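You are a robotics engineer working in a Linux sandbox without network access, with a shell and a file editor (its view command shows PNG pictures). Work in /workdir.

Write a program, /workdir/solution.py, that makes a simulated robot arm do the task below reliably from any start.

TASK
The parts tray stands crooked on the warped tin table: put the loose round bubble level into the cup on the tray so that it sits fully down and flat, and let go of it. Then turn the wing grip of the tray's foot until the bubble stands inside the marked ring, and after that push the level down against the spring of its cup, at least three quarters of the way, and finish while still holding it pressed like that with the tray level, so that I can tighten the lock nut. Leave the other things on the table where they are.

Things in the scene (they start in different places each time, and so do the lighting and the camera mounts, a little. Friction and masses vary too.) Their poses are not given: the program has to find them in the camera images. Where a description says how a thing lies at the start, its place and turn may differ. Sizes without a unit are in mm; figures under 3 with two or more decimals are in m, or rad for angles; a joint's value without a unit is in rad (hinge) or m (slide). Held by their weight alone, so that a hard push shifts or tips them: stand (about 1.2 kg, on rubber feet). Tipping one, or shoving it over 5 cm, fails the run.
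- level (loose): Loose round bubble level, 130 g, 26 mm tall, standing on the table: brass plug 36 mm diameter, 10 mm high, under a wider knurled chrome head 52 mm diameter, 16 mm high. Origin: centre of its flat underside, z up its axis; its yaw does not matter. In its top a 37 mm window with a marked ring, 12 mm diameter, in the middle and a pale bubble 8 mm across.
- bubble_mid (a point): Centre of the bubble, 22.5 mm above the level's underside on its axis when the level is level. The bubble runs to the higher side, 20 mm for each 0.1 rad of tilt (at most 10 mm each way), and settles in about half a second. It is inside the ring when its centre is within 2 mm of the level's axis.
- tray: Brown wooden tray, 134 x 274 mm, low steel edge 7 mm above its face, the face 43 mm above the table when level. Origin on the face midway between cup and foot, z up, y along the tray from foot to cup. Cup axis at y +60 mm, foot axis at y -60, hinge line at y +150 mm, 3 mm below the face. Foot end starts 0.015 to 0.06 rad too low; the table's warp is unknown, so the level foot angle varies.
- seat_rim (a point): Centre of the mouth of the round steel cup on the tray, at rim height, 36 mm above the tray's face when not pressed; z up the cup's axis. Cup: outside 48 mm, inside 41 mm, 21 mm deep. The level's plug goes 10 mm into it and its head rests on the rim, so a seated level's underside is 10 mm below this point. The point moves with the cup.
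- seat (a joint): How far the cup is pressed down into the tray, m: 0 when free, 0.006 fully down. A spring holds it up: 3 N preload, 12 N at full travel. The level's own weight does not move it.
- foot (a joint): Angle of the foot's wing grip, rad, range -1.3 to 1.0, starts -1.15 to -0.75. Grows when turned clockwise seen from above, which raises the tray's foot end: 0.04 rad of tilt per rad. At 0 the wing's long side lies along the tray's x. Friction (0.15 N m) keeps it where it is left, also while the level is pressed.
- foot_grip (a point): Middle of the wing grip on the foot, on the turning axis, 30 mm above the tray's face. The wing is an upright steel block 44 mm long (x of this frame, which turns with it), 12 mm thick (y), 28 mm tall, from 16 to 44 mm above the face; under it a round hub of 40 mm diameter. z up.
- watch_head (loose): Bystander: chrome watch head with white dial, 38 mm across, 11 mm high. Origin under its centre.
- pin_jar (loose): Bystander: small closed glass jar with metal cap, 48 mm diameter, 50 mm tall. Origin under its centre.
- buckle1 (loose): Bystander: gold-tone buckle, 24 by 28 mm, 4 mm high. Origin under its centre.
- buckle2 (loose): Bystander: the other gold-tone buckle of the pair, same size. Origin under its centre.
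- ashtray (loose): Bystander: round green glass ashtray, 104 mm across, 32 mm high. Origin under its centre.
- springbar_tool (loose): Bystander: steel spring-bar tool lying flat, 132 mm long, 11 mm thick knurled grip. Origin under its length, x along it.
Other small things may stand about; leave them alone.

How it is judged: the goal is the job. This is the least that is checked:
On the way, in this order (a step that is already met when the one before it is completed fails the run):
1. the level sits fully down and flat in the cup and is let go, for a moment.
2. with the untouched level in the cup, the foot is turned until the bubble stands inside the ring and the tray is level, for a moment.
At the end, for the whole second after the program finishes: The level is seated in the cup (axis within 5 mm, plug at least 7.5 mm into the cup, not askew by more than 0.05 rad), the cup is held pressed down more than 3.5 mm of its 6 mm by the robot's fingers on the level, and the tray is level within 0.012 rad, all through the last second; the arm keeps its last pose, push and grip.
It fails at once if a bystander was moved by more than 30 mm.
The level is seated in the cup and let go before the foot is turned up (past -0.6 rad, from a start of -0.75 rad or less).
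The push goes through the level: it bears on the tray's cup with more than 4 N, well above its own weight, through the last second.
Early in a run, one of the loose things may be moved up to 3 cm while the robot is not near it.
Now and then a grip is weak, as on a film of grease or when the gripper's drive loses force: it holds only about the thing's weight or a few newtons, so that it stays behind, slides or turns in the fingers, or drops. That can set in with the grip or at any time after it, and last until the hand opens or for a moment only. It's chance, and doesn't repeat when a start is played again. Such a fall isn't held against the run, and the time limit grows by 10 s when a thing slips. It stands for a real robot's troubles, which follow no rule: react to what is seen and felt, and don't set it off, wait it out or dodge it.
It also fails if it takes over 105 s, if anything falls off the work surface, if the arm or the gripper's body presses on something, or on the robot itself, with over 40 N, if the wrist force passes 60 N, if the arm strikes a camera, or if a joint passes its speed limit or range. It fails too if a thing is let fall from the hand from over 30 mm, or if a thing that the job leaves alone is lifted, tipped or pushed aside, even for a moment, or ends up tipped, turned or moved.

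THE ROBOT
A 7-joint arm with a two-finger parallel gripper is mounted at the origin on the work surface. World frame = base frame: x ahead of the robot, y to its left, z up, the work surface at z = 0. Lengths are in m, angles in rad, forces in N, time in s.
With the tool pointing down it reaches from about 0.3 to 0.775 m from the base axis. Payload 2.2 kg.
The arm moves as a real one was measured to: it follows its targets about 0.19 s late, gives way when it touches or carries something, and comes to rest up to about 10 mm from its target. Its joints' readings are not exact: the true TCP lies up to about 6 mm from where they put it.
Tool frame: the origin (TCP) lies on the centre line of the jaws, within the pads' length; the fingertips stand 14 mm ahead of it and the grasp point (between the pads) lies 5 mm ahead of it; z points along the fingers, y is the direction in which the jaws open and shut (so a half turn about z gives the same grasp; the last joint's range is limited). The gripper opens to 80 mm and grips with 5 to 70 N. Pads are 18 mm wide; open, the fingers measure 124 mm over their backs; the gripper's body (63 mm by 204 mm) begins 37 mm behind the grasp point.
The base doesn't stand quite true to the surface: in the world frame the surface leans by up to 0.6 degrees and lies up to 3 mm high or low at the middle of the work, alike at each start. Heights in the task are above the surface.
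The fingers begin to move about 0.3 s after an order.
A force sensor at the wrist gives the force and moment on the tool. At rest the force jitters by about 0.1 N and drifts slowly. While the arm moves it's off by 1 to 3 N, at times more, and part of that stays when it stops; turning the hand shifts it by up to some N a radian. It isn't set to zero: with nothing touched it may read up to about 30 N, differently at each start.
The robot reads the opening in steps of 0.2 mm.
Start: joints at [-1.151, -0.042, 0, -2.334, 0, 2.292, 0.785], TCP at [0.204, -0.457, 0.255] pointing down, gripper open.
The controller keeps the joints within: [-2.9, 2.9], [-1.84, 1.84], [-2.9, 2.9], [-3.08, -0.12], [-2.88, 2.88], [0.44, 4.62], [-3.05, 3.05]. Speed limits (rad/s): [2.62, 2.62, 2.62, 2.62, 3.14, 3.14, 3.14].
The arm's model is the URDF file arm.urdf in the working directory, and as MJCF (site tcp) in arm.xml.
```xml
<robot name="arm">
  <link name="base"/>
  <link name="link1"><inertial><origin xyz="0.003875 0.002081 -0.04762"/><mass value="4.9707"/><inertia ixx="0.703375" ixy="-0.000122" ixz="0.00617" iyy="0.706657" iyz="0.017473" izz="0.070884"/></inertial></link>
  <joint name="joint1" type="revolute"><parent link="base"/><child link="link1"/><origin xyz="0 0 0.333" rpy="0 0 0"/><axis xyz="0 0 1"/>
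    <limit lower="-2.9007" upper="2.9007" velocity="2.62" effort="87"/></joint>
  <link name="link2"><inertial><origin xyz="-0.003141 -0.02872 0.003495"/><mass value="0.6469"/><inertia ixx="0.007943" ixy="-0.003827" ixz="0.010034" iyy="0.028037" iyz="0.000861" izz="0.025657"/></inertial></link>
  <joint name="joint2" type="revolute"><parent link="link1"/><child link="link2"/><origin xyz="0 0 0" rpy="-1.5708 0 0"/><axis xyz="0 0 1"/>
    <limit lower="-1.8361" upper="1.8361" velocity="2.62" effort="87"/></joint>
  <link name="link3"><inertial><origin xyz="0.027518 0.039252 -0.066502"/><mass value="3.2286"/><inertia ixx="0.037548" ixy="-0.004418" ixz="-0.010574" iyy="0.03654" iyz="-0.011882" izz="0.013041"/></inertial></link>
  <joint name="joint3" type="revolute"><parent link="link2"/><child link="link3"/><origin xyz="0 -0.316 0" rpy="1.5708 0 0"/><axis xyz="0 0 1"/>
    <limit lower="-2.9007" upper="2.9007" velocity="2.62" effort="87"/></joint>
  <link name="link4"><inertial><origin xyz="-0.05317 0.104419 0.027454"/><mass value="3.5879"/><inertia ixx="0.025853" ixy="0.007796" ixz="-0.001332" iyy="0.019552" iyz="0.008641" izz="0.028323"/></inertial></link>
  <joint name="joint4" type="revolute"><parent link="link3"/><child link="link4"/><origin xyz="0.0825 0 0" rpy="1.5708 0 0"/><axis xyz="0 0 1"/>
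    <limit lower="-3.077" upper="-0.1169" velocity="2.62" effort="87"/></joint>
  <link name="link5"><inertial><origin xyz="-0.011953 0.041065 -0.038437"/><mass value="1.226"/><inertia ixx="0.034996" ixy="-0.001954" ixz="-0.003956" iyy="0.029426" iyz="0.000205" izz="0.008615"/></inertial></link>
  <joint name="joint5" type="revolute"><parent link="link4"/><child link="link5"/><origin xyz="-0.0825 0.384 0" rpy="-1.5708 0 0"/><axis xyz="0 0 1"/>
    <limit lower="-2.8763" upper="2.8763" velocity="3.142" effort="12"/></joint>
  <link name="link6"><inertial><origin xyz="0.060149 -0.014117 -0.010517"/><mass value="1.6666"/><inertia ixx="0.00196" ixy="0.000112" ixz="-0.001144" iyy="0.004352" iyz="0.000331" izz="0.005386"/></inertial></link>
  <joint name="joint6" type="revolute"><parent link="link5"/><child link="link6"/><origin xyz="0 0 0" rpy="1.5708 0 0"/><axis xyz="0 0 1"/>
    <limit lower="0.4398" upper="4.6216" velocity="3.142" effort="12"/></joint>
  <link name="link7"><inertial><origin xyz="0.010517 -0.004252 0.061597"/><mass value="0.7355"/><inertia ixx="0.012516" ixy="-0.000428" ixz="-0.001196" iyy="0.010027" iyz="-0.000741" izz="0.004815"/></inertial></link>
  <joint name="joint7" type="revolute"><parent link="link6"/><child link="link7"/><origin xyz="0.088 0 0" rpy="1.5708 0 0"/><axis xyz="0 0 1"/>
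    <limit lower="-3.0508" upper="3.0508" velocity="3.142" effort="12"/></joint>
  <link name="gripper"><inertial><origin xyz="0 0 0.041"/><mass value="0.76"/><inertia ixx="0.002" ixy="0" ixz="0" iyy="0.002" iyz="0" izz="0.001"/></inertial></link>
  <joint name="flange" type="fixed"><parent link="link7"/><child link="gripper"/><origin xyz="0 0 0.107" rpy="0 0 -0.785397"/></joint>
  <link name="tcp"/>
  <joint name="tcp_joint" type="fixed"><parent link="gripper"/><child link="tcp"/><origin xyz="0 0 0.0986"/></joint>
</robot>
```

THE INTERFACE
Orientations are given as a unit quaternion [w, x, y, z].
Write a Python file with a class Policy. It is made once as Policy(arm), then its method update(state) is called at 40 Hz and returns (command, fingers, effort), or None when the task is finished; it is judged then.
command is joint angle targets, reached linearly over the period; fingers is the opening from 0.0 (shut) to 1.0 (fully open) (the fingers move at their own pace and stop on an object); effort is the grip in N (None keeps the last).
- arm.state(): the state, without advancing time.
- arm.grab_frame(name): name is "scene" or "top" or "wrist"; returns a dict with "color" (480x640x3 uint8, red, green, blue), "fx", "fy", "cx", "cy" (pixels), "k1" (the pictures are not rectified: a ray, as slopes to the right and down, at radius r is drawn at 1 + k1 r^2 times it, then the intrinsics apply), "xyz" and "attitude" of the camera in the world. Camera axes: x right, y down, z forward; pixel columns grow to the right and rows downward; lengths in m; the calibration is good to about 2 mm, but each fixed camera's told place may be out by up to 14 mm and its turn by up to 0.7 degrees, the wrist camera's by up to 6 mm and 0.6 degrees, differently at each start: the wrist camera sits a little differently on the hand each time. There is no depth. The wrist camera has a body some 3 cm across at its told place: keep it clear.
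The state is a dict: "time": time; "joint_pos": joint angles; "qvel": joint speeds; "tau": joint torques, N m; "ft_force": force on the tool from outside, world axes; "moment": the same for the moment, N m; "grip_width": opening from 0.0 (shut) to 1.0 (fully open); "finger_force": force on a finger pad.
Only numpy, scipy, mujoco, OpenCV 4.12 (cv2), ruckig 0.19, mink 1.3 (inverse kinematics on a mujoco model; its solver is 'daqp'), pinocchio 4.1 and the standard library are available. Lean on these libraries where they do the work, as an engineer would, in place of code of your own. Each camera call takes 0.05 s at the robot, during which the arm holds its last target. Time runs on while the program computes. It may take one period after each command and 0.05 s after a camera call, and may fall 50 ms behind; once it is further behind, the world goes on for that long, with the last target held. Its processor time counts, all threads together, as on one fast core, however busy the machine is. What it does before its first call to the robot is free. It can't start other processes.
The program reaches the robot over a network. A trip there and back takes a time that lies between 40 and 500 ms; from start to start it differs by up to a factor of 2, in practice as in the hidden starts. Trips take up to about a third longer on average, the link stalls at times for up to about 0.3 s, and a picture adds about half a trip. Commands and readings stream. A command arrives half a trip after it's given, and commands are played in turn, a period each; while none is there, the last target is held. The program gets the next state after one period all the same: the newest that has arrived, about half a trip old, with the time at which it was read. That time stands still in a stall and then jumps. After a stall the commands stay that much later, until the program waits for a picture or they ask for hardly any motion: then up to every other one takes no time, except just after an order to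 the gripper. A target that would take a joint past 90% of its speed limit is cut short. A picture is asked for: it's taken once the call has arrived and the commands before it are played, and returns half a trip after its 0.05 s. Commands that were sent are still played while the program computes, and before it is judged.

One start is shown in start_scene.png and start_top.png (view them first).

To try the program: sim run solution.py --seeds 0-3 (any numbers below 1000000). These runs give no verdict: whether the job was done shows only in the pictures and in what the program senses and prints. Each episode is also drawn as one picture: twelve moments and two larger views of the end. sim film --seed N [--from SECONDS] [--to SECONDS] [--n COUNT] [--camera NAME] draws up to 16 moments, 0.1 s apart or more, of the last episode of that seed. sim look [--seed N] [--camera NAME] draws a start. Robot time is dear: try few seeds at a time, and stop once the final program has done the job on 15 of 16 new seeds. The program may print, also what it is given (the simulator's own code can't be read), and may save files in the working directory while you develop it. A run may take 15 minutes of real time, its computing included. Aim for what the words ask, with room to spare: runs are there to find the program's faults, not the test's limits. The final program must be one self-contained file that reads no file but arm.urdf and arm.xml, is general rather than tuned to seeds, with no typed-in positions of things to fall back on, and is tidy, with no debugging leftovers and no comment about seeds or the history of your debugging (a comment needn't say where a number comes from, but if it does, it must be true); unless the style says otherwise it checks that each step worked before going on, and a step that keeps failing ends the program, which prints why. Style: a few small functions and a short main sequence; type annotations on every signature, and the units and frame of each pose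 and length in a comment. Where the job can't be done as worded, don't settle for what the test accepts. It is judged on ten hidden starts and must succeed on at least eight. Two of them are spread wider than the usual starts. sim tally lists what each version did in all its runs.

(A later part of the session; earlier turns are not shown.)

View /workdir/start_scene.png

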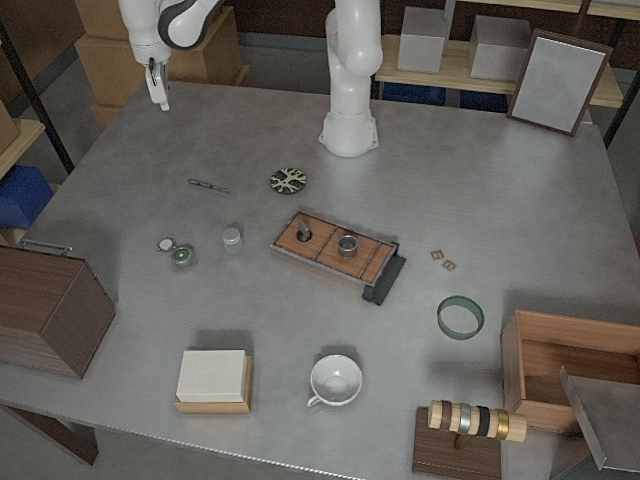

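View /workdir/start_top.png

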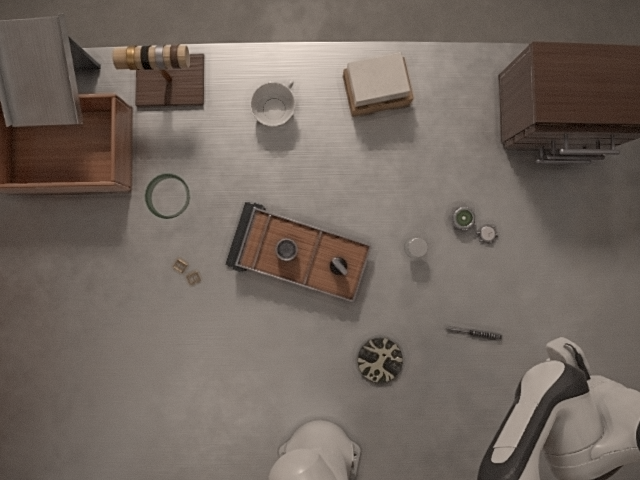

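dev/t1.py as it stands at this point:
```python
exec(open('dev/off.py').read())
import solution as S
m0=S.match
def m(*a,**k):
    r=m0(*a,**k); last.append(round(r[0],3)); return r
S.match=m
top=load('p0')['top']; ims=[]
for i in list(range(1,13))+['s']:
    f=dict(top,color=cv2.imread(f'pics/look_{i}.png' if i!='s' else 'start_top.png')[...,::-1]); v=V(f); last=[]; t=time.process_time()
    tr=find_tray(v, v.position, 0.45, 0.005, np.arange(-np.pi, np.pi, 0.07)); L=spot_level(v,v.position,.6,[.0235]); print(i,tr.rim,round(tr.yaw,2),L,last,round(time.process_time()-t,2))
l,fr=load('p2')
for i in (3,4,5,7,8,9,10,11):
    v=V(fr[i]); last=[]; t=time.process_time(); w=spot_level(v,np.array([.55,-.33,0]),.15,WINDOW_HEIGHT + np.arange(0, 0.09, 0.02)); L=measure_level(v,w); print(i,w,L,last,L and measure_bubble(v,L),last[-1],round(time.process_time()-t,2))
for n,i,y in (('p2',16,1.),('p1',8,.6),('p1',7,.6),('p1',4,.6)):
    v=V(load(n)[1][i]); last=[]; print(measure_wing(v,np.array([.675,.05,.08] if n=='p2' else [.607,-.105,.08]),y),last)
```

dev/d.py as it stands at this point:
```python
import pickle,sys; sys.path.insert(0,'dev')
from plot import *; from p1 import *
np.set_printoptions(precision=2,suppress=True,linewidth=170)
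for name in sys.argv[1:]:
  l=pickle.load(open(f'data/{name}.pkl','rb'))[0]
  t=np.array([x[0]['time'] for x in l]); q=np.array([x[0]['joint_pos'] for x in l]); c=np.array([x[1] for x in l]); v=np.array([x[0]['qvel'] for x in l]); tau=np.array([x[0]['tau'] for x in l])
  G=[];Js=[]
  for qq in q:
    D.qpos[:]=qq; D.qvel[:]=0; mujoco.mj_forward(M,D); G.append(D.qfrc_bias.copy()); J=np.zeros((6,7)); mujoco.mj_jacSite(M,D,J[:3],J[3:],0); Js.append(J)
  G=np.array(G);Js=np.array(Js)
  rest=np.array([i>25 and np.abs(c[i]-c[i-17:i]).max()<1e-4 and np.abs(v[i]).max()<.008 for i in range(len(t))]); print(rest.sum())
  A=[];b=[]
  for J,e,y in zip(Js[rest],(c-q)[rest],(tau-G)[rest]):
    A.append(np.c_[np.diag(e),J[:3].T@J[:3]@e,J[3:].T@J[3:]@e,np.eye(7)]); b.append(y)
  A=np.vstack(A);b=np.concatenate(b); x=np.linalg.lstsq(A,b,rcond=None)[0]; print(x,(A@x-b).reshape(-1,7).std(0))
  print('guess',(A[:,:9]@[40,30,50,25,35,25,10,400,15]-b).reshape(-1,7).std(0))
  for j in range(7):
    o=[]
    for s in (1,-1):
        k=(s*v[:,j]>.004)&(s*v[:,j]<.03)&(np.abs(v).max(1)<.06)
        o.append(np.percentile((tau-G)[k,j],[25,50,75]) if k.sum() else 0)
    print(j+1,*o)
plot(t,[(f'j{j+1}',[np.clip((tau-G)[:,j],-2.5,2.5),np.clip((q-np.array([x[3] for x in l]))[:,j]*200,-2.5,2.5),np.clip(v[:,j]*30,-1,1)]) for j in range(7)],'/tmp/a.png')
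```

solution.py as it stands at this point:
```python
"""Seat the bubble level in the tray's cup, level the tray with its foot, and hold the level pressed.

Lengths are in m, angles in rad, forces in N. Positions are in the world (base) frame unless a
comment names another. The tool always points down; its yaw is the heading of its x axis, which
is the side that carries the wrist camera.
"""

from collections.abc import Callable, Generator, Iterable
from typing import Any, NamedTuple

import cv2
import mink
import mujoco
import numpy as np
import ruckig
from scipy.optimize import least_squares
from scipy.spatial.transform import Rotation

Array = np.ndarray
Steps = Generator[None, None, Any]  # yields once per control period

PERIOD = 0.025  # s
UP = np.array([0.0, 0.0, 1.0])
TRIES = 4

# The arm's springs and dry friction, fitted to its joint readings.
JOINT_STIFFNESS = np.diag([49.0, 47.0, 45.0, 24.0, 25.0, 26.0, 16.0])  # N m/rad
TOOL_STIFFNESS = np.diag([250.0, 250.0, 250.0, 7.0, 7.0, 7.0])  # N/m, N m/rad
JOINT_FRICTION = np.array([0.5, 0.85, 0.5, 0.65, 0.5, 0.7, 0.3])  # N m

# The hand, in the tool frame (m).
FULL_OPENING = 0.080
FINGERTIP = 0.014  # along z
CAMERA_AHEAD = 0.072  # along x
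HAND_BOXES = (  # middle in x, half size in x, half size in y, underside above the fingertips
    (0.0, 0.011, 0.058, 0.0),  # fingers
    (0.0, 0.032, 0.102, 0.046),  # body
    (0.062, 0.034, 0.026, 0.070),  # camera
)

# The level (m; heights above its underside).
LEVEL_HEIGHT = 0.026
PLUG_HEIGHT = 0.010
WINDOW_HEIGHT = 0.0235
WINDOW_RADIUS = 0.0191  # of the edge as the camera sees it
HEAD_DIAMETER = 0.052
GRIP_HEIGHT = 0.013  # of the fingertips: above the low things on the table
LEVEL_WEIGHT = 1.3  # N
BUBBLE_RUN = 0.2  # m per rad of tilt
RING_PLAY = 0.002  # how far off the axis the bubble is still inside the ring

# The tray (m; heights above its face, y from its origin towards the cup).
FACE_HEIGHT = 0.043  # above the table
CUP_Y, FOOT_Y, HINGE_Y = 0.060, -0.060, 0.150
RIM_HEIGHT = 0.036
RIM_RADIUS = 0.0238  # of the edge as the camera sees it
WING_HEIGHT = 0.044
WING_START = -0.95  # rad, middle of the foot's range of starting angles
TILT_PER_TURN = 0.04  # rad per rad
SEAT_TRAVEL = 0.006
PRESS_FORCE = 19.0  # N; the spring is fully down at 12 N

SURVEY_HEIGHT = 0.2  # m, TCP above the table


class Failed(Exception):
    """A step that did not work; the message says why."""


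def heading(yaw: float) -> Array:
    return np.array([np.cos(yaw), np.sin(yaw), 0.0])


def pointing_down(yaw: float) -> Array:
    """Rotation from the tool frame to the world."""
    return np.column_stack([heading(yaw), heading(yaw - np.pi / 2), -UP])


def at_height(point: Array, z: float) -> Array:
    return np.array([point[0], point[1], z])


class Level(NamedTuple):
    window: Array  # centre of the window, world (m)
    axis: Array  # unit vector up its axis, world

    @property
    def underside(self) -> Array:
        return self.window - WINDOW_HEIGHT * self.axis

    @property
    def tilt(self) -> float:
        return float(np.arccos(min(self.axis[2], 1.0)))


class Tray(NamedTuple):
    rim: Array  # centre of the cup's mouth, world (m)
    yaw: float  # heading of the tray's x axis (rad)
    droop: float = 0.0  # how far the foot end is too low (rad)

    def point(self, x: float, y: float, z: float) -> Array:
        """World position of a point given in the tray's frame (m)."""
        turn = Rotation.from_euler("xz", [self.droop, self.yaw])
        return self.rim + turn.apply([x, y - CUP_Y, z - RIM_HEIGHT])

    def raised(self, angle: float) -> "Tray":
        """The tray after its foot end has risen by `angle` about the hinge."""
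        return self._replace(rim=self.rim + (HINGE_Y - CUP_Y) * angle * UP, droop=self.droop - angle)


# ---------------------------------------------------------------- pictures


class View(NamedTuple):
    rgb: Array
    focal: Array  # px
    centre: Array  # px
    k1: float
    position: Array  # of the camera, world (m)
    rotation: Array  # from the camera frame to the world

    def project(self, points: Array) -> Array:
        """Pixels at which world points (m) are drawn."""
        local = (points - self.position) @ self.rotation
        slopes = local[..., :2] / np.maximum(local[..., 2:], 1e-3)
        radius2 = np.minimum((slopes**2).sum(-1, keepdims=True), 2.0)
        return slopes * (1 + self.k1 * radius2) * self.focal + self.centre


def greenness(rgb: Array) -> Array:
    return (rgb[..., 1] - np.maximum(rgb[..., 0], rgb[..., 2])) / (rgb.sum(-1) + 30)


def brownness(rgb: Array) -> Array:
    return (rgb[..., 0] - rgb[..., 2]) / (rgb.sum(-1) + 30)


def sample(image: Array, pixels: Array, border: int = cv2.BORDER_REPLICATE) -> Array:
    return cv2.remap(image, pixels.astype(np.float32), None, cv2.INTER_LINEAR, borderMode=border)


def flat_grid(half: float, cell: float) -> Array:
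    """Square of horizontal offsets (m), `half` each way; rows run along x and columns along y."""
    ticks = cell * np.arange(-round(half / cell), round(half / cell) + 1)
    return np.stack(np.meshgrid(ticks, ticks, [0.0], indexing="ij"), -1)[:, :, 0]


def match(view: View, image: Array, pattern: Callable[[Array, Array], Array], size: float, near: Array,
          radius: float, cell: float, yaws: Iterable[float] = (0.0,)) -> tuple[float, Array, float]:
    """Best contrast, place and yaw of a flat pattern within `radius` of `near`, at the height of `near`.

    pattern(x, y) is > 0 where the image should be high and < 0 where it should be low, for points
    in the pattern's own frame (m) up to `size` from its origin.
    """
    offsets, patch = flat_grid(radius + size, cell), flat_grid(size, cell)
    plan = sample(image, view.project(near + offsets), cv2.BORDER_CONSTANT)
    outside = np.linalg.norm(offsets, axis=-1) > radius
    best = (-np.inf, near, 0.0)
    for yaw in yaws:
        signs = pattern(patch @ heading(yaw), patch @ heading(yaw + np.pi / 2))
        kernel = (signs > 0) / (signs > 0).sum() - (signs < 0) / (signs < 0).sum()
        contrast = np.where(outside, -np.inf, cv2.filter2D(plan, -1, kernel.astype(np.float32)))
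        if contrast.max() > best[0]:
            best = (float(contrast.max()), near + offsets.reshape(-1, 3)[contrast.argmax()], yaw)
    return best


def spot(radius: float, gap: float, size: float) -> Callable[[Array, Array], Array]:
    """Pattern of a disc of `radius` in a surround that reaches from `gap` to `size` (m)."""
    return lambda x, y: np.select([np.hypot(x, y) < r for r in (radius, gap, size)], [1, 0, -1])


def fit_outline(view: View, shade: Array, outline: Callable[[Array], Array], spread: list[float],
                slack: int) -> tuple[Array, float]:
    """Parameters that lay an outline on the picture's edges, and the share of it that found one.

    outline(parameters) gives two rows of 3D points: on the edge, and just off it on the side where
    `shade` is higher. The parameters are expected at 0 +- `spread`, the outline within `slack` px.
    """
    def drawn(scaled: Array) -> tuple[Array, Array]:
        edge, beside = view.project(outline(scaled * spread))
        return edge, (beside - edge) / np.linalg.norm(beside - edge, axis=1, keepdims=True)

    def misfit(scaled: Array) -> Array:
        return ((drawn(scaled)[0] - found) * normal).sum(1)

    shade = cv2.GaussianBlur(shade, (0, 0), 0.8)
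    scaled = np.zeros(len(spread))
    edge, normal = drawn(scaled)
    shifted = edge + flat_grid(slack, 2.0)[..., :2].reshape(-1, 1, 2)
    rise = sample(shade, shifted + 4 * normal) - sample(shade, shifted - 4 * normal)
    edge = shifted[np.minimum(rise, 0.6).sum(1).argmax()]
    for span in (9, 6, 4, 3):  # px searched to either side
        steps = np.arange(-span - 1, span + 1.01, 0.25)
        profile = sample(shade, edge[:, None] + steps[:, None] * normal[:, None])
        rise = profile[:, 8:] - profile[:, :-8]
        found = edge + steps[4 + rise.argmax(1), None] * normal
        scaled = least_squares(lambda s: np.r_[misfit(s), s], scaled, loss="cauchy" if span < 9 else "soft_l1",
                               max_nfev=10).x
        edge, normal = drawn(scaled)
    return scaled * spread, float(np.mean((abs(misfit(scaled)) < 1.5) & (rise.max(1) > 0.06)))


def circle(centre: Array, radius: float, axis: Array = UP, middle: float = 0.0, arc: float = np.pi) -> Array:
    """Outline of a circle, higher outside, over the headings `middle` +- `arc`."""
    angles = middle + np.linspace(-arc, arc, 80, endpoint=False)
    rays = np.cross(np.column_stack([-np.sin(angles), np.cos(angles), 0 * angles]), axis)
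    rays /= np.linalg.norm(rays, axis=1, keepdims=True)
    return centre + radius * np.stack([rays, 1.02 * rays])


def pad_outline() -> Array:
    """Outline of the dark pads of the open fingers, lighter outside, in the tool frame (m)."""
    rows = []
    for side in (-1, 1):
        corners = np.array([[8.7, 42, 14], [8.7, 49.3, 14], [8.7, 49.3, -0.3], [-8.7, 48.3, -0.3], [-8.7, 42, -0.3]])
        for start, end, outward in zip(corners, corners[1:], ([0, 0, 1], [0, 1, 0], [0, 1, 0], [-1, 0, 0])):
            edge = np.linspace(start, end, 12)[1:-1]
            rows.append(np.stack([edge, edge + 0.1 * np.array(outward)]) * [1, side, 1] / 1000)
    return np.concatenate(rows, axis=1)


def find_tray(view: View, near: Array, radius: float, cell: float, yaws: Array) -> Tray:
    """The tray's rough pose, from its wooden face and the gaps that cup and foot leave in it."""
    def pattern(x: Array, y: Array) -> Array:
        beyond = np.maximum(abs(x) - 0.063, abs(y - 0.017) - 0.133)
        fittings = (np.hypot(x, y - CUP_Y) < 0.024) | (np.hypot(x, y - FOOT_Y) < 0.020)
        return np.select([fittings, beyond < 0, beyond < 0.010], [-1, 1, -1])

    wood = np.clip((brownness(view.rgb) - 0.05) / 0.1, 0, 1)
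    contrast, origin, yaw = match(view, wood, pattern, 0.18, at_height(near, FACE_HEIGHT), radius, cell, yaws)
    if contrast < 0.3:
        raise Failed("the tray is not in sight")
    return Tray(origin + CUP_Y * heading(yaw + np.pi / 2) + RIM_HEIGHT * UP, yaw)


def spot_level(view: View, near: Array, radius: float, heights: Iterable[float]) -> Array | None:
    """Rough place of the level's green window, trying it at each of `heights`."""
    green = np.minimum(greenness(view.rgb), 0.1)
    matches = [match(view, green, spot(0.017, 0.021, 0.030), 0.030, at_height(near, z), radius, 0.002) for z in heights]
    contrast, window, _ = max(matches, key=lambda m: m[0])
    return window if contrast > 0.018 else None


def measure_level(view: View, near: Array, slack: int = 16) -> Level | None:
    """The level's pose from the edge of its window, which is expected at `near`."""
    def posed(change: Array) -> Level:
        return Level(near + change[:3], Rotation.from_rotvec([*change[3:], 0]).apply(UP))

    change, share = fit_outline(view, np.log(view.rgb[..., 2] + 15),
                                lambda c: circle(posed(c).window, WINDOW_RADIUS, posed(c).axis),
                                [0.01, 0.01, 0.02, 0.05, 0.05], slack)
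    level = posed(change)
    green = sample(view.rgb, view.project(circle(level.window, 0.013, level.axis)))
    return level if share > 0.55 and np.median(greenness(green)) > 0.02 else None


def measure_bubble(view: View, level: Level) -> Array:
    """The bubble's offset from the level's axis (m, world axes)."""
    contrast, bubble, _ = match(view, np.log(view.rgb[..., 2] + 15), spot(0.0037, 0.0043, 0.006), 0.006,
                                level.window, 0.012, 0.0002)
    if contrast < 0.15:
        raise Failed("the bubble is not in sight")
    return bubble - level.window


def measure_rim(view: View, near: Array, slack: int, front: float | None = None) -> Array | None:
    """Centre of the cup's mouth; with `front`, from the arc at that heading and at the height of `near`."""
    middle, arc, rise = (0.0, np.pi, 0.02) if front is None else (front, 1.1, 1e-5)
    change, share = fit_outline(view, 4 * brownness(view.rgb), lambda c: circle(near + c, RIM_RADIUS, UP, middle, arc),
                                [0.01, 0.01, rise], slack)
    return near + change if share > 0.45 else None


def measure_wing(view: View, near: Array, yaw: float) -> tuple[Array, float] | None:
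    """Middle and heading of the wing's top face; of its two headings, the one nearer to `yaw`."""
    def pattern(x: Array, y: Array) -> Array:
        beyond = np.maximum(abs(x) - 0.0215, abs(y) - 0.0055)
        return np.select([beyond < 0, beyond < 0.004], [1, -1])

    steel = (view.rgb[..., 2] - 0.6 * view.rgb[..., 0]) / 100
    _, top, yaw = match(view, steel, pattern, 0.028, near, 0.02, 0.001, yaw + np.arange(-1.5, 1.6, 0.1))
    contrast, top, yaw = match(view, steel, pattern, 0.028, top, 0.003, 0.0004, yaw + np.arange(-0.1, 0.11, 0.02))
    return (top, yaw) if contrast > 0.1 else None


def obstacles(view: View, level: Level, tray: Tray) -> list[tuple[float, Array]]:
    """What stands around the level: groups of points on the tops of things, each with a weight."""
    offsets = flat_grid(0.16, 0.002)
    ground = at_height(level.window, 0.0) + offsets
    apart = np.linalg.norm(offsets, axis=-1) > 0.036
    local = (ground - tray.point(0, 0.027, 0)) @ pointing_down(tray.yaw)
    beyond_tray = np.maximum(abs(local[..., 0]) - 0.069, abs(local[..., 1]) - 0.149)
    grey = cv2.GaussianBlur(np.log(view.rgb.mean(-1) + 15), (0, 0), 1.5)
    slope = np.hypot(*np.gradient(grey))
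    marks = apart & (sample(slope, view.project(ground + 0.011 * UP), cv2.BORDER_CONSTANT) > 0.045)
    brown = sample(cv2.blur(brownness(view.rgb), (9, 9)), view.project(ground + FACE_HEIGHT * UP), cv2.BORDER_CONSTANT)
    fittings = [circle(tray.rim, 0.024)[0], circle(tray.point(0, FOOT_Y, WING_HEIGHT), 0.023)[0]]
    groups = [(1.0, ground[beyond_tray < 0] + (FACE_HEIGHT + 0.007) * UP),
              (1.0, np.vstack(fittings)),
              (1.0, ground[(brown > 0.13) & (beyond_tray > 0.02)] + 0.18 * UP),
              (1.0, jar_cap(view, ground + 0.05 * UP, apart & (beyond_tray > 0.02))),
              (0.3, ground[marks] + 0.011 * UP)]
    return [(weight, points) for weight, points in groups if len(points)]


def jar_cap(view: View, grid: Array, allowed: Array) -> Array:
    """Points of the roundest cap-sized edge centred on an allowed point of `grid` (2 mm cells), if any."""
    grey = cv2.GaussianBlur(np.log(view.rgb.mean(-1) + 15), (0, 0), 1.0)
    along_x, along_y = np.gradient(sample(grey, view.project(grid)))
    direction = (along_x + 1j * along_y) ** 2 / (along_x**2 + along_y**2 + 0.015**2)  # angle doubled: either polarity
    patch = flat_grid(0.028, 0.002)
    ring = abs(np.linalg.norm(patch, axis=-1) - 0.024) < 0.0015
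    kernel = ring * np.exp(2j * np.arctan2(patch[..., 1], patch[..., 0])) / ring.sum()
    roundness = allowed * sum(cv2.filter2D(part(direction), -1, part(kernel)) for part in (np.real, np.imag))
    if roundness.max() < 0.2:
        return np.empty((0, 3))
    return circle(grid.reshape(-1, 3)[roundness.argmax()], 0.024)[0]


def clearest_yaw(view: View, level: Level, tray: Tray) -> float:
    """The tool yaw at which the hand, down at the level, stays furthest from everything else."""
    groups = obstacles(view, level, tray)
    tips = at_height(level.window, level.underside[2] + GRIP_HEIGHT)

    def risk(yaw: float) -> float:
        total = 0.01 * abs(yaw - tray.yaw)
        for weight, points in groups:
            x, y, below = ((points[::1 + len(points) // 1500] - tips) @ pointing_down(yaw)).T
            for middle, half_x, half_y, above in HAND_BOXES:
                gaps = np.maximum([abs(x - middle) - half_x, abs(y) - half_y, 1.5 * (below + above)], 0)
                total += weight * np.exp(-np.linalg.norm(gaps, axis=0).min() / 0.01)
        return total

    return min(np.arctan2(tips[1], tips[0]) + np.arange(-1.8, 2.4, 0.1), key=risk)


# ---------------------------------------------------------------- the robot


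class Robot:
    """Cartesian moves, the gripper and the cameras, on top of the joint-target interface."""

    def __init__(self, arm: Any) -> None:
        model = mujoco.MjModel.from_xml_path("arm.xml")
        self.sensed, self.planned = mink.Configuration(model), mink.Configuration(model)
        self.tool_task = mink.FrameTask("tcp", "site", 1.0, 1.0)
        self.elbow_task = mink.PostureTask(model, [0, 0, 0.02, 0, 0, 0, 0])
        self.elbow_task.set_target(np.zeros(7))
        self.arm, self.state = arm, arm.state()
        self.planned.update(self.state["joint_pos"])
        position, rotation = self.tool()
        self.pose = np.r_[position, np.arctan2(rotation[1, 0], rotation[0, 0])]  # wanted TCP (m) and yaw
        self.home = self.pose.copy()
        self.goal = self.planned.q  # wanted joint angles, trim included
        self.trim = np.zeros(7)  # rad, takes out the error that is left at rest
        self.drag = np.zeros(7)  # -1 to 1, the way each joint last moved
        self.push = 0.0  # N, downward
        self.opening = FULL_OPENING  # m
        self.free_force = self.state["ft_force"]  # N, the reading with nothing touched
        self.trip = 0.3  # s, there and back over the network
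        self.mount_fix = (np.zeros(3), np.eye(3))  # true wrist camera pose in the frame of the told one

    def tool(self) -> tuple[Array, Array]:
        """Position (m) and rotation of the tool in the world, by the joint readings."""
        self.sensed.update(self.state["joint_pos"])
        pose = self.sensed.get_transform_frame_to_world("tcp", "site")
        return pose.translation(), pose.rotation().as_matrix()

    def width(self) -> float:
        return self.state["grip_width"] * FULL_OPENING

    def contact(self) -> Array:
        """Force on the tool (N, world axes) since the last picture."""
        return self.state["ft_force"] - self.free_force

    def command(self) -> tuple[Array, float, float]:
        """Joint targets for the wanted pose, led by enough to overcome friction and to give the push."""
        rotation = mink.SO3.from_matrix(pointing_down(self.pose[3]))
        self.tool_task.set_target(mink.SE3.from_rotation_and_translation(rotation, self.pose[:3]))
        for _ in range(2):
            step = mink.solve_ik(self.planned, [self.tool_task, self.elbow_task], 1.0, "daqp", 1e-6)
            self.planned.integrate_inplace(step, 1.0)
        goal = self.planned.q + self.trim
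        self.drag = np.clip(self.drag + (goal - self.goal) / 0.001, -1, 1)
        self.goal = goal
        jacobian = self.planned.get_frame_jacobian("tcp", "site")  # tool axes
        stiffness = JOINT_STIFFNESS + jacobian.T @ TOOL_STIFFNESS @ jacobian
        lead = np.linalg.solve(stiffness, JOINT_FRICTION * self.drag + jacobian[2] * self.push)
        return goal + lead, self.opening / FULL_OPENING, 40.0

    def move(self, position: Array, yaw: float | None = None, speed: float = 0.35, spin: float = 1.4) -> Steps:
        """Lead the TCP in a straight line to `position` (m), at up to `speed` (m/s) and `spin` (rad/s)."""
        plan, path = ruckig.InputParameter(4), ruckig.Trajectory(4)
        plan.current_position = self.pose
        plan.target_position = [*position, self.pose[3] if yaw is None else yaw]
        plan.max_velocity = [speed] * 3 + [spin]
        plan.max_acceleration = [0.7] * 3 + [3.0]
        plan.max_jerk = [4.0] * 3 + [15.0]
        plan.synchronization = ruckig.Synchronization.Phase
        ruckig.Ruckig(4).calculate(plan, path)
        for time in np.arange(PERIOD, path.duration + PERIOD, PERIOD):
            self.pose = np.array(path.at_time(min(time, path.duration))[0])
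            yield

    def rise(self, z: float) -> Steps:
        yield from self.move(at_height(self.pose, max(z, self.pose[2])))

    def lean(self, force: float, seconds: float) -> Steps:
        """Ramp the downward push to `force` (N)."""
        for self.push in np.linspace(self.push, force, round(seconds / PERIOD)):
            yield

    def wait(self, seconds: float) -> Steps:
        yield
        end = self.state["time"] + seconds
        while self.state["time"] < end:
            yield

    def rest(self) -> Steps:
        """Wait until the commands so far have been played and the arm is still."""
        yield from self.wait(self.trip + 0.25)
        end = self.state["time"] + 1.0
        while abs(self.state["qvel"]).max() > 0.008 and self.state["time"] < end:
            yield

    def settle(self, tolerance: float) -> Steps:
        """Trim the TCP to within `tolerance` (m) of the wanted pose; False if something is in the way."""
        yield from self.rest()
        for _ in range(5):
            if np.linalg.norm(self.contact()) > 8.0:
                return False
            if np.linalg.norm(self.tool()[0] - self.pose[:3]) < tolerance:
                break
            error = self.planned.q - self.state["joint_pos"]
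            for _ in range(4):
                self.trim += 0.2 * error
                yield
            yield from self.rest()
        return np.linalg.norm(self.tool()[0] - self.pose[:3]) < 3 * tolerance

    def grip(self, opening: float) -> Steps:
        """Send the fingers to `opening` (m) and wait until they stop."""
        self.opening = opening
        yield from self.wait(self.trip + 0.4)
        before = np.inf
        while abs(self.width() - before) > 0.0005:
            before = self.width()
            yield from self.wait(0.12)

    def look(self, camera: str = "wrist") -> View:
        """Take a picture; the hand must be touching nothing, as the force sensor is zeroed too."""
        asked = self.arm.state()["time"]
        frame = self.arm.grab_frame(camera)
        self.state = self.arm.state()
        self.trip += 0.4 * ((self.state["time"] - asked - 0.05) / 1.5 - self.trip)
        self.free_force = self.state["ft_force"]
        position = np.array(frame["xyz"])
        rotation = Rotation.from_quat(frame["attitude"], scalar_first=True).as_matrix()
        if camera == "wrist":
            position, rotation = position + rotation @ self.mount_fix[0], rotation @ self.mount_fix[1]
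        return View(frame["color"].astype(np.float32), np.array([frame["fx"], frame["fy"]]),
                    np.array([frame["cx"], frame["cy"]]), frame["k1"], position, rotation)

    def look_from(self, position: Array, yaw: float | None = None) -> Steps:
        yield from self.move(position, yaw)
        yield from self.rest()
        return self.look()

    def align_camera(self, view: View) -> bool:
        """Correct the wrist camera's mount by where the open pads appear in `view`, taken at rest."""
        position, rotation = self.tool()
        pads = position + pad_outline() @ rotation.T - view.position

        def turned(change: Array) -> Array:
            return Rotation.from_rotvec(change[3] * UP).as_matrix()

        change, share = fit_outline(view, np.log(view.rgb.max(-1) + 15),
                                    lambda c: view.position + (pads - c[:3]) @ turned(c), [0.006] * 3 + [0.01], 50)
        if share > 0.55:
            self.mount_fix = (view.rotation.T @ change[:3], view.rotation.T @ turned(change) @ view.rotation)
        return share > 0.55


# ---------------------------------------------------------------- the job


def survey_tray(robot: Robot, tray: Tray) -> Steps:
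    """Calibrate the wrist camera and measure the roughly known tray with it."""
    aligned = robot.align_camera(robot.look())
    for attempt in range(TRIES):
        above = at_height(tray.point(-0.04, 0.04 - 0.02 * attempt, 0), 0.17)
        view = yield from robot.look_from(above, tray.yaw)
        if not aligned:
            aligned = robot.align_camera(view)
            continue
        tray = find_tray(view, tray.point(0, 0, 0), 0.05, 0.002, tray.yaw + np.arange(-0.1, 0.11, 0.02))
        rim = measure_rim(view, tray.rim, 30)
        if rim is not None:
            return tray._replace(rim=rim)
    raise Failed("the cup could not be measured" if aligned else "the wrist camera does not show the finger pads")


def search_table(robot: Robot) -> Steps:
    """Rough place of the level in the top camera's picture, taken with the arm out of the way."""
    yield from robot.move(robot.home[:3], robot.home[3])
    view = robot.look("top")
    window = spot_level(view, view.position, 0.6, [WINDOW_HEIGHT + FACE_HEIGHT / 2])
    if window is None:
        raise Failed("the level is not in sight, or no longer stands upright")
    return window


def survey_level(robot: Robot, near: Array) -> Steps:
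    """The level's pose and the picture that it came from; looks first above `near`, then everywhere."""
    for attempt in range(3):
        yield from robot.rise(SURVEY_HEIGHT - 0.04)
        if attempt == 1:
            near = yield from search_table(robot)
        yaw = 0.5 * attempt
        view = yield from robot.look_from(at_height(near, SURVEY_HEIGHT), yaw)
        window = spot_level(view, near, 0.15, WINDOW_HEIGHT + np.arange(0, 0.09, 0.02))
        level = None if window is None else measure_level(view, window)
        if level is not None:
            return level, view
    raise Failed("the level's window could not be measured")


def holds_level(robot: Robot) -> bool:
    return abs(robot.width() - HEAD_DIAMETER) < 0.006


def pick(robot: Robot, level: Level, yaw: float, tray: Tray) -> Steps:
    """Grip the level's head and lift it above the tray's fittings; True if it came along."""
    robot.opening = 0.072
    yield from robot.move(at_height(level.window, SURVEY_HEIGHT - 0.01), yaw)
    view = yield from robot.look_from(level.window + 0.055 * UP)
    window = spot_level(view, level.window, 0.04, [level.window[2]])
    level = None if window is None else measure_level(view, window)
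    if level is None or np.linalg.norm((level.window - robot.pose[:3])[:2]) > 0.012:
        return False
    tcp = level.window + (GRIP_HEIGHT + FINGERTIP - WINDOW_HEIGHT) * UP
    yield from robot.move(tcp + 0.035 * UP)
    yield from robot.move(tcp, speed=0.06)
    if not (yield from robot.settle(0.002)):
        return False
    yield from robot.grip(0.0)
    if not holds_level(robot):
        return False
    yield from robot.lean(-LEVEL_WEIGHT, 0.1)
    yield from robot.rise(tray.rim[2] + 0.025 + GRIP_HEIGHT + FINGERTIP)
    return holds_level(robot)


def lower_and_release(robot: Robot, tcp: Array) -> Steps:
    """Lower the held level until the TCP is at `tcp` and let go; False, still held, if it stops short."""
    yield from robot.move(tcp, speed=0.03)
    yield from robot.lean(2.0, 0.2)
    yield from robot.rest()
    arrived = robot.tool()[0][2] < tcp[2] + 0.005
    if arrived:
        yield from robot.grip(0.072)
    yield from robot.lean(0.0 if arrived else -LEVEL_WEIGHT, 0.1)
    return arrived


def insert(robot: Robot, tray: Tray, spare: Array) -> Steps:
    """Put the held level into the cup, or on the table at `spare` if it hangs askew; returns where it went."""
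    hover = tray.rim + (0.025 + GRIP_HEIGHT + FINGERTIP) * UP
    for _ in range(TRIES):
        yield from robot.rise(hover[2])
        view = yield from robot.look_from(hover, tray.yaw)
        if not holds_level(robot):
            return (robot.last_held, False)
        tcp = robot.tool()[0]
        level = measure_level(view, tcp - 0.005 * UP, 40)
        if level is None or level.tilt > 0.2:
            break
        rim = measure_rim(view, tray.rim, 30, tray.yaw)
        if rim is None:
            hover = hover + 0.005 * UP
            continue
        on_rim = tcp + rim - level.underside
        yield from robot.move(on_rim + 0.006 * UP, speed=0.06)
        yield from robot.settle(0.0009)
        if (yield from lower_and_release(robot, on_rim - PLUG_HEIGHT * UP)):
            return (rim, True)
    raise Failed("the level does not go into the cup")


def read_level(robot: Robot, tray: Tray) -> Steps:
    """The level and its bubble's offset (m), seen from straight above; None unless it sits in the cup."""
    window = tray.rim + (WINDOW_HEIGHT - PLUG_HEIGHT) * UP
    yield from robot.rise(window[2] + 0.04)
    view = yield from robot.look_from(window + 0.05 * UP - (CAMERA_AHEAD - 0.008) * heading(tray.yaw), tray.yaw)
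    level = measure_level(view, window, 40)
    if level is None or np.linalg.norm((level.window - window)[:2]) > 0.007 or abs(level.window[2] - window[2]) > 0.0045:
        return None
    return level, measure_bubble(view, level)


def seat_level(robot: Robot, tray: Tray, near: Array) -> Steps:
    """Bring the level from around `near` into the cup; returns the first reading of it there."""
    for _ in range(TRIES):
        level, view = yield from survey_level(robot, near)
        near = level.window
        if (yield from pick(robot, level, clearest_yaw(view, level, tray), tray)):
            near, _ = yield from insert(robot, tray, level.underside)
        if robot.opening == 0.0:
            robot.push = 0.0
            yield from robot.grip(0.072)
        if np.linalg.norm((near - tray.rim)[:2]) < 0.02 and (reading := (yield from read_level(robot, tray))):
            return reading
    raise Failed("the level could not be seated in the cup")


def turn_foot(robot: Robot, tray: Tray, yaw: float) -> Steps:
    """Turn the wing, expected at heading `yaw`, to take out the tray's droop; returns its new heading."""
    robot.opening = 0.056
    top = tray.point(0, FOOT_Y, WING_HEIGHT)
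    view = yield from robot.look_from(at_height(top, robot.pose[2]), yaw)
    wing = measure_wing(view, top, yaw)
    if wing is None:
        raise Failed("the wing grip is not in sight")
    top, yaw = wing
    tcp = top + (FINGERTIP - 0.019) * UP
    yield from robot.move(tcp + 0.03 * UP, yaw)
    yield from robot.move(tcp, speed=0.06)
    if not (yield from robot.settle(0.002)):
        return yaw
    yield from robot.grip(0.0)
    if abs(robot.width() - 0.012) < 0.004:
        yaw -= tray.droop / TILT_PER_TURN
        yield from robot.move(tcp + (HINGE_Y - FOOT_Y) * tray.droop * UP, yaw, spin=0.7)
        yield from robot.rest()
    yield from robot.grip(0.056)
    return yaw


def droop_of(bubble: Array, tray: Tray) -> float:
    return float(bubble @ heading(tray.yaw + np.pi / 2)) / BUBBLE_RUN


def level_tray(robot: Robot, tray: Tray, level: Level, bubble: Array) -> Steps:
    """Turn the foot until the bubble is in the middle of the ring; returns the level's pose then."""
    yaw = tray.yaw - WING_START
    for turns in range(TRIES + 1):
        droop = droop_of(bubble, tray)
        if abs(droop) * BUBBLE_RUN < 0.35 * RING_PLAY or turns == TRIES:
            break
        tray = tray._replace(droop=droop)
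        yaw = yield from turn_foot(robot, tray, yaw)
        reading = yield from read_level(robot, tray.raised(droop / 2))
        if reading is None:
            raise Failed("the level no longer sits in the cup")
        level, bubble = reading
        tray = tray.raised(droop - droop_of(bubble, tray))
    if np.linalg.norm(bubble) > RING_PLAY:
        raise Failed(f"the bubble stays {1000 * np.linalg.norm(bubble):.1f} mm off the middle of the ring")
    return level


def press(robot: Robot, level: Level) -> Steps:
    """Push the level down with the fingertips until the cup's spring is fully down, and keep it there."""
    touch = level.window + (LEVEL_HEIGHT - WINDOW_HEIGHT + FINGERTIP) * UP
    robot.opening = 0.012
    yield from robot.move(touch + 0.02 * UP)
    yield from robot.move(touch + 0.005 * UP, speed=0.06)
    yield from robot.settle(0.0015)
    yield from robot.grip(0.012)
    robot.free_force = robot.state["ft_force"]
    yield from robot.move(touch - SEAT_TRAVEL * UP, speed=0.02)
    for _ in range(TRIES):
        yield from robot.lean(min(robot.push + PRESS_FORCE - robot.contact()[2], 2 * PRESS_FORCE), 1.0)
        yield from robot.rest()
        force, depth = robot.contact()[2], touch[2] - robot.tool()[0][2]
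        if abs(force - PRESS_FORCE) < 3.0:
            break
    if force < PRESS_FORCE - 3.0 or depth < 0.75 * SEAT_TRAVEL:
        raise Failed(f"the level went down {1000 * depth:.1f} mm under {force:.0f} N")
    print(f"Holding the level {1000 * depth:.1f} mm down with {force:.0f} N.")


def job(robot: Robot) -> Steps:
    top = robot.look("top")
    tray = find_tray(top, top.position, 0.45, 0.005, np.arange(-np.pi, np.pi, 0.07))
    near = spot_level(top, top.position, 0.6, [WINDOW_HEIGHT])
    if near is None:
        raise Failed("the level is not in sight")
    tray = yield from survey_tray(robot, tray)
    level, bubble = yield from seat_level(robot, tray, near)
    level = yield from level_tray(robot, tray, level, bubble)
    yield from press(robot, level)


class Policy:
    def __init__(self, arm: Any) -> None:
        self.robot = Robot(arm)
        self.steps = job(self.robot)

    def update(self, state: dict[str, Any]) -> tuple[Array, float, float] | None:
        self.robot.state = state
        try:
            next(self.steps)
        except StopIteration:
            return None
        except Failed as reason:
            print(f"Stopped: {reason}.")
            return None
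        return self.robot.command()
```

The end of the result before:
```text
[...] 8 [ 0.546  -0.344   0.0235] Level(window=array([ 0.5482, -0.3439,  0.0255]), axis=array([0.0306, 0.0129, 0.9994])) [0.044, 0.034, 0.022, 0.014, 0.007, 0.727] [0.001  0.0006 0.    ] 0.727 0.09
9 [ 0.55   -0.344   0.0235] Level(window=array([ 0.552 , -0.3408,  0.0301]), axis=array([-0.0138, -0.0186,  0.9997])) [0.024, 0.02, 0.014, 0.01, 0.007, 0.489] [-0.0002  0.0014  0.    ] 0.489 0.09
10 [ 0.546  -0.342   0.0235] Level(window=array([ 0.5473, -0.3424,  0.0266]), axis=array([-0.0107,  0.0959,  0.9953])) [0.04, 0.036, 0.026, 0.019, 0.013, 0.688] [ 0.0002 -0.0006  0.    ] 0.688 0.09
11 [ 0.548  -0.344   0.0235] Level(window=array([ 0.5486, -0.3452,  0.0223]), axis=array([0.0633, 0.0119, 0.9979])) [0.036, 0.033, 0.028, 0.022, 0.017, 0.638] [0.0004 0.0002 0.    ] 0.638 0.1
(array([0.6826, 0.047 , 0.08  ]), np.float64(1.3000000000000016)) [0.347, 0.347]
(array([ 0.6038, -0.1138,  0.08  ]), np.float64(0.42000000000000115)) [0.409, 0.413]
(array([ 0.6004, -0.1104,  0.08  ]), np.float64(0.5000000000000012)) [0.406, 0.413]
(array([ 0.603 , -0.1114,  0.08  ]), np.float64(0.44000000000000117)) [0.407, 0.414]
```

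```bash
cd /workdir; python - <<'E'
s=open('solution.py').read()
s=s.replace("green = np.minimum(greenness(view.rgb), 0.1)","green = np.clip(greenness(view.rgb), 0, 0.1)")
a=s.index("def measure_level("); b=s.index("def measure_bubble(")
s=s[:a]+'''def measure_level(view: View, near: Array, slack: int = 16) -> Level | None:
    """The level's pose from the edge of its window, expected at `near`; upright unless that doesn't fit."""
    def outline(change: Array) -> Array:
        return circle(near + change[:3], WINDOW_RADIUS, leaning(change[3:]))

    for lean in (1e-5, 0.2):
        change, share = fit_outline(view, np.log(view.rgb[..., 2] + 15), outline, [0.01, 0.01, 0.02, lean, lean], slack)
        level = Level(near + change[:3], leaning(change[3:]))
        inside = sample(view.rgb, view.project(circle(level.window, 0.013, level.axis)))
        if share > 0.6 and np.median(greenness(inside)) > 0.015:
            return level
    return None


'''+s[b:]
s=s.replace('''class Level(NamedTuple)''','''def leaning(slope: Array) -> Array:
    """Unit vector that leans from the vertical by `slope` towards x and y."""
    return np.array([slope[0], slope[1], 1.0]) / np.sqrt(1 + slope[0] ** 2 + slope[1] ** 2)


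class Level(NamedTuple)''')
a=s.index("\n    @property\n    def tilt"); b=s.index("\n\nclass Tray")
s=s[:a]+s[b:]
a=s.index("def insert("); b=s.index("def read_level(")
s=s[:a]+'''def measure_held(robot: Robot, view: View) -> Level | None:
    """Pose of the level in the fingers, its tilt read from the bubble; None if it hangs badly askew."""
    level = measure_level(view, robot.tool()[0] - 0.004 * UP, 50)
    if level is None:
        return None
    bubble = measure_bubble(view, level)
    return level._replace(axis=leaning(-bubble / BUBBLE_RUN)) if np.linalg.norm(bubble) < 0.009 else None


def insert(robot: Robot, tray: Tray) -> Steps:
    """Put the held level into the cup and let go; True if it went all the way down."""
    for attempt in range(3):
        hover = tray.rim + (CARRY_HEIGHT + 0.005 * attempt) * UP
        yield from robot.rise(hover[2])
        view = yield from robot.look_from(hover, tray.yaw)
        level = measure_held(robot, view) if holds_level(robot) else None
        if level is None:
            return False
        rim = measure_rim(view, tray.rim, 24, tray.yaw)
        if rim is None:
            continue
        on_rim = robot.tool()[0] + rim - level.underside
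        yield from robot.move(on_rim + 0.006 * UP, speed=0.06)
        yield from robot.settle(0.0009)
        if (yield from lower_and_release(robot, on_rim - PLUG_HEIGHT * UP)):
            return True
    return False


def put_back(robot: Robot, place: Array, yaw: float) -> Steps:
    """Stand the held level on the table at `place` (m), where it was, so that it can be gripped afresh."""
    yield from robot.move(at_height(place, robot.pose[2]), yaw)
    tcp = place + (GRIP_HEIGHT + FINGERTIP) * UP
    yield from robot.move(tcp + 0.03 * UP)
    yield from lower_and_release(robot, tcp)


'''+s[b:]
a=s.index("def seat_level("); b=s.index("def turn_foot(")
s=s[:a]+'''def seat_level(robot: Robot, tray: Tray, near: Array) -> Steps:
    """Bring the level from around `near` into the cup; returns the first reading of it there."""
    first_place = None
    for _ in range(TRIES):
        level, view = yield from survey_level(robot, near)
        near, yaw = level.window, clearest_yaw(view, level, tray)
        first_place = first_place or (level.underside, yaw)
        if not in_cup(level, tray) and (yield from pick(robot, level, yaw, tray)):
            if (yield from insert(robot, tray)):
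                near = tray.rim
            elif holds_level(robot):
                yield from put_back(robot, *first_place)
                near = first_place[0]
            else:
                near = (near + tray.rim) / 2
        if robot.opening == 0.0:
            robot.push = 0.0
            yield from robot.grip(0.072)
        if np.linalg.norm((near - tray.rim)[:2]) < 0.01 and (reading := (yield from read_level(robot, tray))):
            return reading
    raise Failed("the level could not be seated in the cup")


'''+s[b:]
s=s.replace('''def read_level(''','''def in_cup(level: Level, tray: Tray) -> bool:
    offset = level.underside + PLUG_HEIGHT * UP - tray.rim
    return bool(np.linalg.norm(offset[:2]) < 0.007 and abs(offset[2]) < 0.0045 and level.axis[2] > np.cos(0.15))


def read_level(''')
s=s.replace('''    if level is None or np.linalg.norm((level.window - window)[:2]) > 0.007 or abs(level.window[2] - window[2]) > 0.0045:
        return None
    return level, measure_bubble(view, level)''','''    return (level, measure_bubble(view, level)) if level is not None and in_cup(level, tray) else None''')
s=s.replace("robot.rise(tray.rim[2] + 0.025 + GRIP_HEIGHT + FINGERTIP)","robot.rise(tray.rim[2] + CARRY_HEIGHT)")
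s=s.replace("SURVEY_HEIGHT = 0.2  # m, TCP above the table\n","SURVEY_HEIGHT = 0.2  # m, TCP above the table\nCARRY_HEIGHT = 0.052  # m, TCP above the cup's rim\n")
open('solution.py','w').write(s)
E
python dev/t1.py
cat > dev/dbg_tail.py <<'E'

# ---- development wrapper
import pickle as _pk, os as _os, glob as _gl, time as _tm
np.set_printoptions(precision=1,suppress=True,linewidth=170)
_R=[None]; _FR=[]; _LOG=[]; _EV=[]
def _f(x):
    if isinstance(x,np.ndarray): return str(x*1e3)
    if isinstance(x,Level): return f'L{x.window*1e3} ax{x.axis[:2]*1e3}'
    if isinstance(x,Tray): return f'T{x.rim*1e3} yaw {x.yaw:.2f} droop {x.droop:.3f}'
    if isinstance(x,View): return 'view'
    if isinstance(x,tuple): return '('+', '.join(_f(y) for y in x)+')'
    if isinstance(x,float): return f'{x:.3f}'
    return str(x)
def _say(*a): print(f'{_R[0].state["time"]:5.1f}',*a)
_Q=[]
def _wrap(n):
    f=globals()[n]
    def g(*a,**k):
        r=f(*a,**k)
        if n=='fit_outline': _Q.append(round(r[1],2)); _EV.append((len(_FR)-1,a[0].project(a[2](r[0])[0])))
        elif n=='match': _Q.append(round(r[0],3)); _EV.append((len(_FR)-1,a[0].project(np.array([r[1]+d*heading(r[2]) for d in np.linspace(-1,1,9)*(.022 if n=='match' and len(a)>7 else .0005)]))))
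        elif n=='jar_cap':
            _say(n,_f(r.mean(0)) if len(r) else None); _EV.append((len(_FR)-1,a[0].project(r)))
        else: _say(n,_f(r),_Q); _Q.clear()
        return r
    globals()[n]=g
for _n in 'fit_outline match jar_cap find_tray spot_level measure_level measure_bubble measure_rim measure_wing clearest_yaw'.split(): _wrap(_n)
def _wrapg(o,n):
    f=o[n] if isinstance(o,dict) else getattr(o,n)
    def g(*a,**k):
        r=yield from f(*a,**k); R=_R[0]
        _say(n,'->',_f(r),'tcp',_f(R.tool()[0]),'err',_f(R.tool()[0]-R.pose[:3]),'F',R.contact(),'w %.1f'%(R.width()*1e3)); return r
    if isinstance(o,dict): o[n]=g
    else: setattr(o,n,g)
for _n in 'pick lower_and_release insert put_back turn_foot press'.split(): _wrapg(globals(),_n)
for _n in 'settle grip'.split(): _wrapg(Robot,_n)
_look=Robot.look; _al=Robot.align_camera
def _l(s,c='wrist'):
    v=_look(s,c); _FR.append((v._replace(rgb=v.rgb.astype(np.uint8))._asdict(),s.state)); return v
def _a(s,v):
    r=_al(s,v); _say('align',_f(s.mount_fix[0]),_Q,'trip %.2f'%s.trip); _Q.clear(); return r
Robot.look=_l; Robot.align_camera=_a
_P=Policy
class Policy(_P):
    def __init__(s,arm):
        super().__init__(arm); _R[0]=s.robot
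    def update(s,st):
        c=super().update(st)
        if c is None:
            s.robot.look()
            n='data/run_%d.pkl'%int(_tm.time()*10); _pk.dump((_LOG,_FR,_EV),open(n,'wb')); print(n)
        else: _LOG.append((st,c[0],s.robot.pose.copy(),s.robot.planned.q))
        return c
E
cat > dev/go.sh <<'E'
cd /workdir; cat solution.py dev/dbg_tail.py > dev/dbg.py; sim run dev/dbg.py --seeds $1
E
cat > dev/show.py <<'E'
import sys,pickle,cv2,numpy as np,glob
n=sys.argv[1] if len(sys.argv)>1 else sorted(glob.glob('data/run_*'))[-1]
l,fr,ev=pickle.load(open(n,'rb')); ims=[]
for i,(v,st) in enumerate(fr):
    im=v['rgb'][...,::-1].copy()
    for k,uv in ev:
        if k==i:
            for p in uv: cv2.circle(im,np.round(p).astype(int),1,(0,0,255),-1)
    cv2.putText(im,'%d t=%.1f'%(i,st['time']),(5,20),0,.6,(0,255,255),2); ims.append(im)
while len(ims)%4: ims.append(ims[0]*0)
cv2.imwrite('/tmp/a.png',cv2.resize(np.vstack([np.hstack(ims[r:r+4]) for r in range(0,len(ims),4)]),None,fx=.78,fy=.78,interpolation=cv2.INTER_AREA))
E
```

```text
1 [0.6494 0.0089 0.079 ] -0.34 [ 0.5693 -0.2256  0.0235] [0.808, 0.019] 0.56
2 [0.6473 0.1599 0.079 ] 0.29 None [0.768, 0.01] 0.49
3 [0.5194 0.0139 0.079 ] -0.34 None [0.814, 0.014] 0.49
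4 [0.5588 0.1424 0.079 ] 0.01 None [0.816, 0.016] 0.45
5 [ 0.6844 -0.0061  0.079 ] -0.34 None [0.754, 0.013] 0.53
6 [0.668  0.0773 0.079 ] -0.06 None [0.805, 0.012] 0.52
7 [0.6572 0.1019 0.079 ] -0.13 None [0.746, 0.005] 0.61
8 [0.6704 0.0302 0.079 ] -0.27 None [0.784, 0.017] 0.58
9 [0.5405 0.1717 0.079 ] 0.15 [ 0.5453 -0.2236  0.0235] [0.831, 0.021] 0.63
10 [0.6213 0.131  0.079 ] 0.22 None [0.712, 0.008] 0.54
11 [0.6504 0.1202 0.079 ] -0.27 None [0.801, 0.012] 0.51
12 [0.5644 0.0889 0.079 ] -0.34 None [0.799, 0.016] 0.46
s [0.4894 0.0689 0.079 ] -0.34 None [0.811, 0.014] 0.48
3 [ 0.548  -0.344   0.0235] Level(window=array([ 0.5493, -0.3447,  0.0248]), axis=array([0., 0., 1.])) [0.034, 0.032, 0.027, 0.022, 0.018, 0.641] [0.0004 0.0002 0.    ] 0.641 0.09
4 [ 0.548  -0.342   0.0235] Level(window=array([ 0.5493, -0.3419,  0.0273]), axis=array([-0., -0.,  1.])) [0.028, 0.025, 0.018, 0.012, 0.008, 0.571] [0.     0.0006 0.    ] 0.571 0.08
5 [ 0.546  -0.348   0.0235] Level(window=array([ 0.5473, -0.3488,  0.0282]), axis=array([-0., -0.,  1.])) [0.026, 0.023, 0.016, 0.01, 0.007, 0.543] [-0.0002  0.0008  0.    ] 0.543 0.07
7 [ 0.554  -0.34    0.0235] Level(window=array([ 0.555 , -0.3412,  0.025 ]), axis=array([-0.,  0.,  1.])) [0.038, 0.033, 0.024, 0.016, 0.01, 0.687] [ 0.0004 -0.0008  0.    ] 0.687 0.07
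8 [ 0.546  -0.344   0.0235] Level(window=array([ 0.5489, -0.3435,  0.0266]), axis=array([0., 0., 1.])) [0.041, 0.033, 0.021, 0.012, 0.006, 0.725] [0.001  0.0006 0.    ] 0.725 0.08
9 [ 0.55   -0.344   0.0235] Level(window=array([ 0.5518, -0.3415,  0.0289]), axis=array([-0., -0.,  1.])) [0.022, 0.02, 0.015, 0.011, 0.008, 0.49] [-0.0002  0.0014  0.    ] 0.49 0.06
10 [ 0.546  -0.342   0.0235] Level(window=array([ 0.5471, -0.3425,  0.0254]), axis=array([0., 0., 1.])) [0.039, 0.035, 0.026, 0.019, 0.013, 0.684] [ 0.0002 -0.0004  0.    ] 0.684 0.06
11 [ 0.548  -0.344   0.0235] Level(window=array([ 0.5491, -0.3448,  0.0243]), axis=array([0., 0., 1.])) [0.034, 0.032, 0.028, 0.022, 0.018, 0.644] [0.0004 0.0002 0.    ] 0.644 0.06
(array([0.6826, 0.047 , 0.08  ]), np.float64(1.3000000000000016)) [0.347, 0.347]
(array([ 0.6038, -0.1138,  0.08  ]), np.float64(0.42000000000000115)) [0.409, 0.413]
(array([ 0.6004, -0.1104,  0.08  ]), np.float64(0.5000000000000012)) [0.406, 0.413]
(array([ 0.603 , -0.1114,  0.08  ]), np.float64(0.44000000000000117)) [0.407, 0.414]
```

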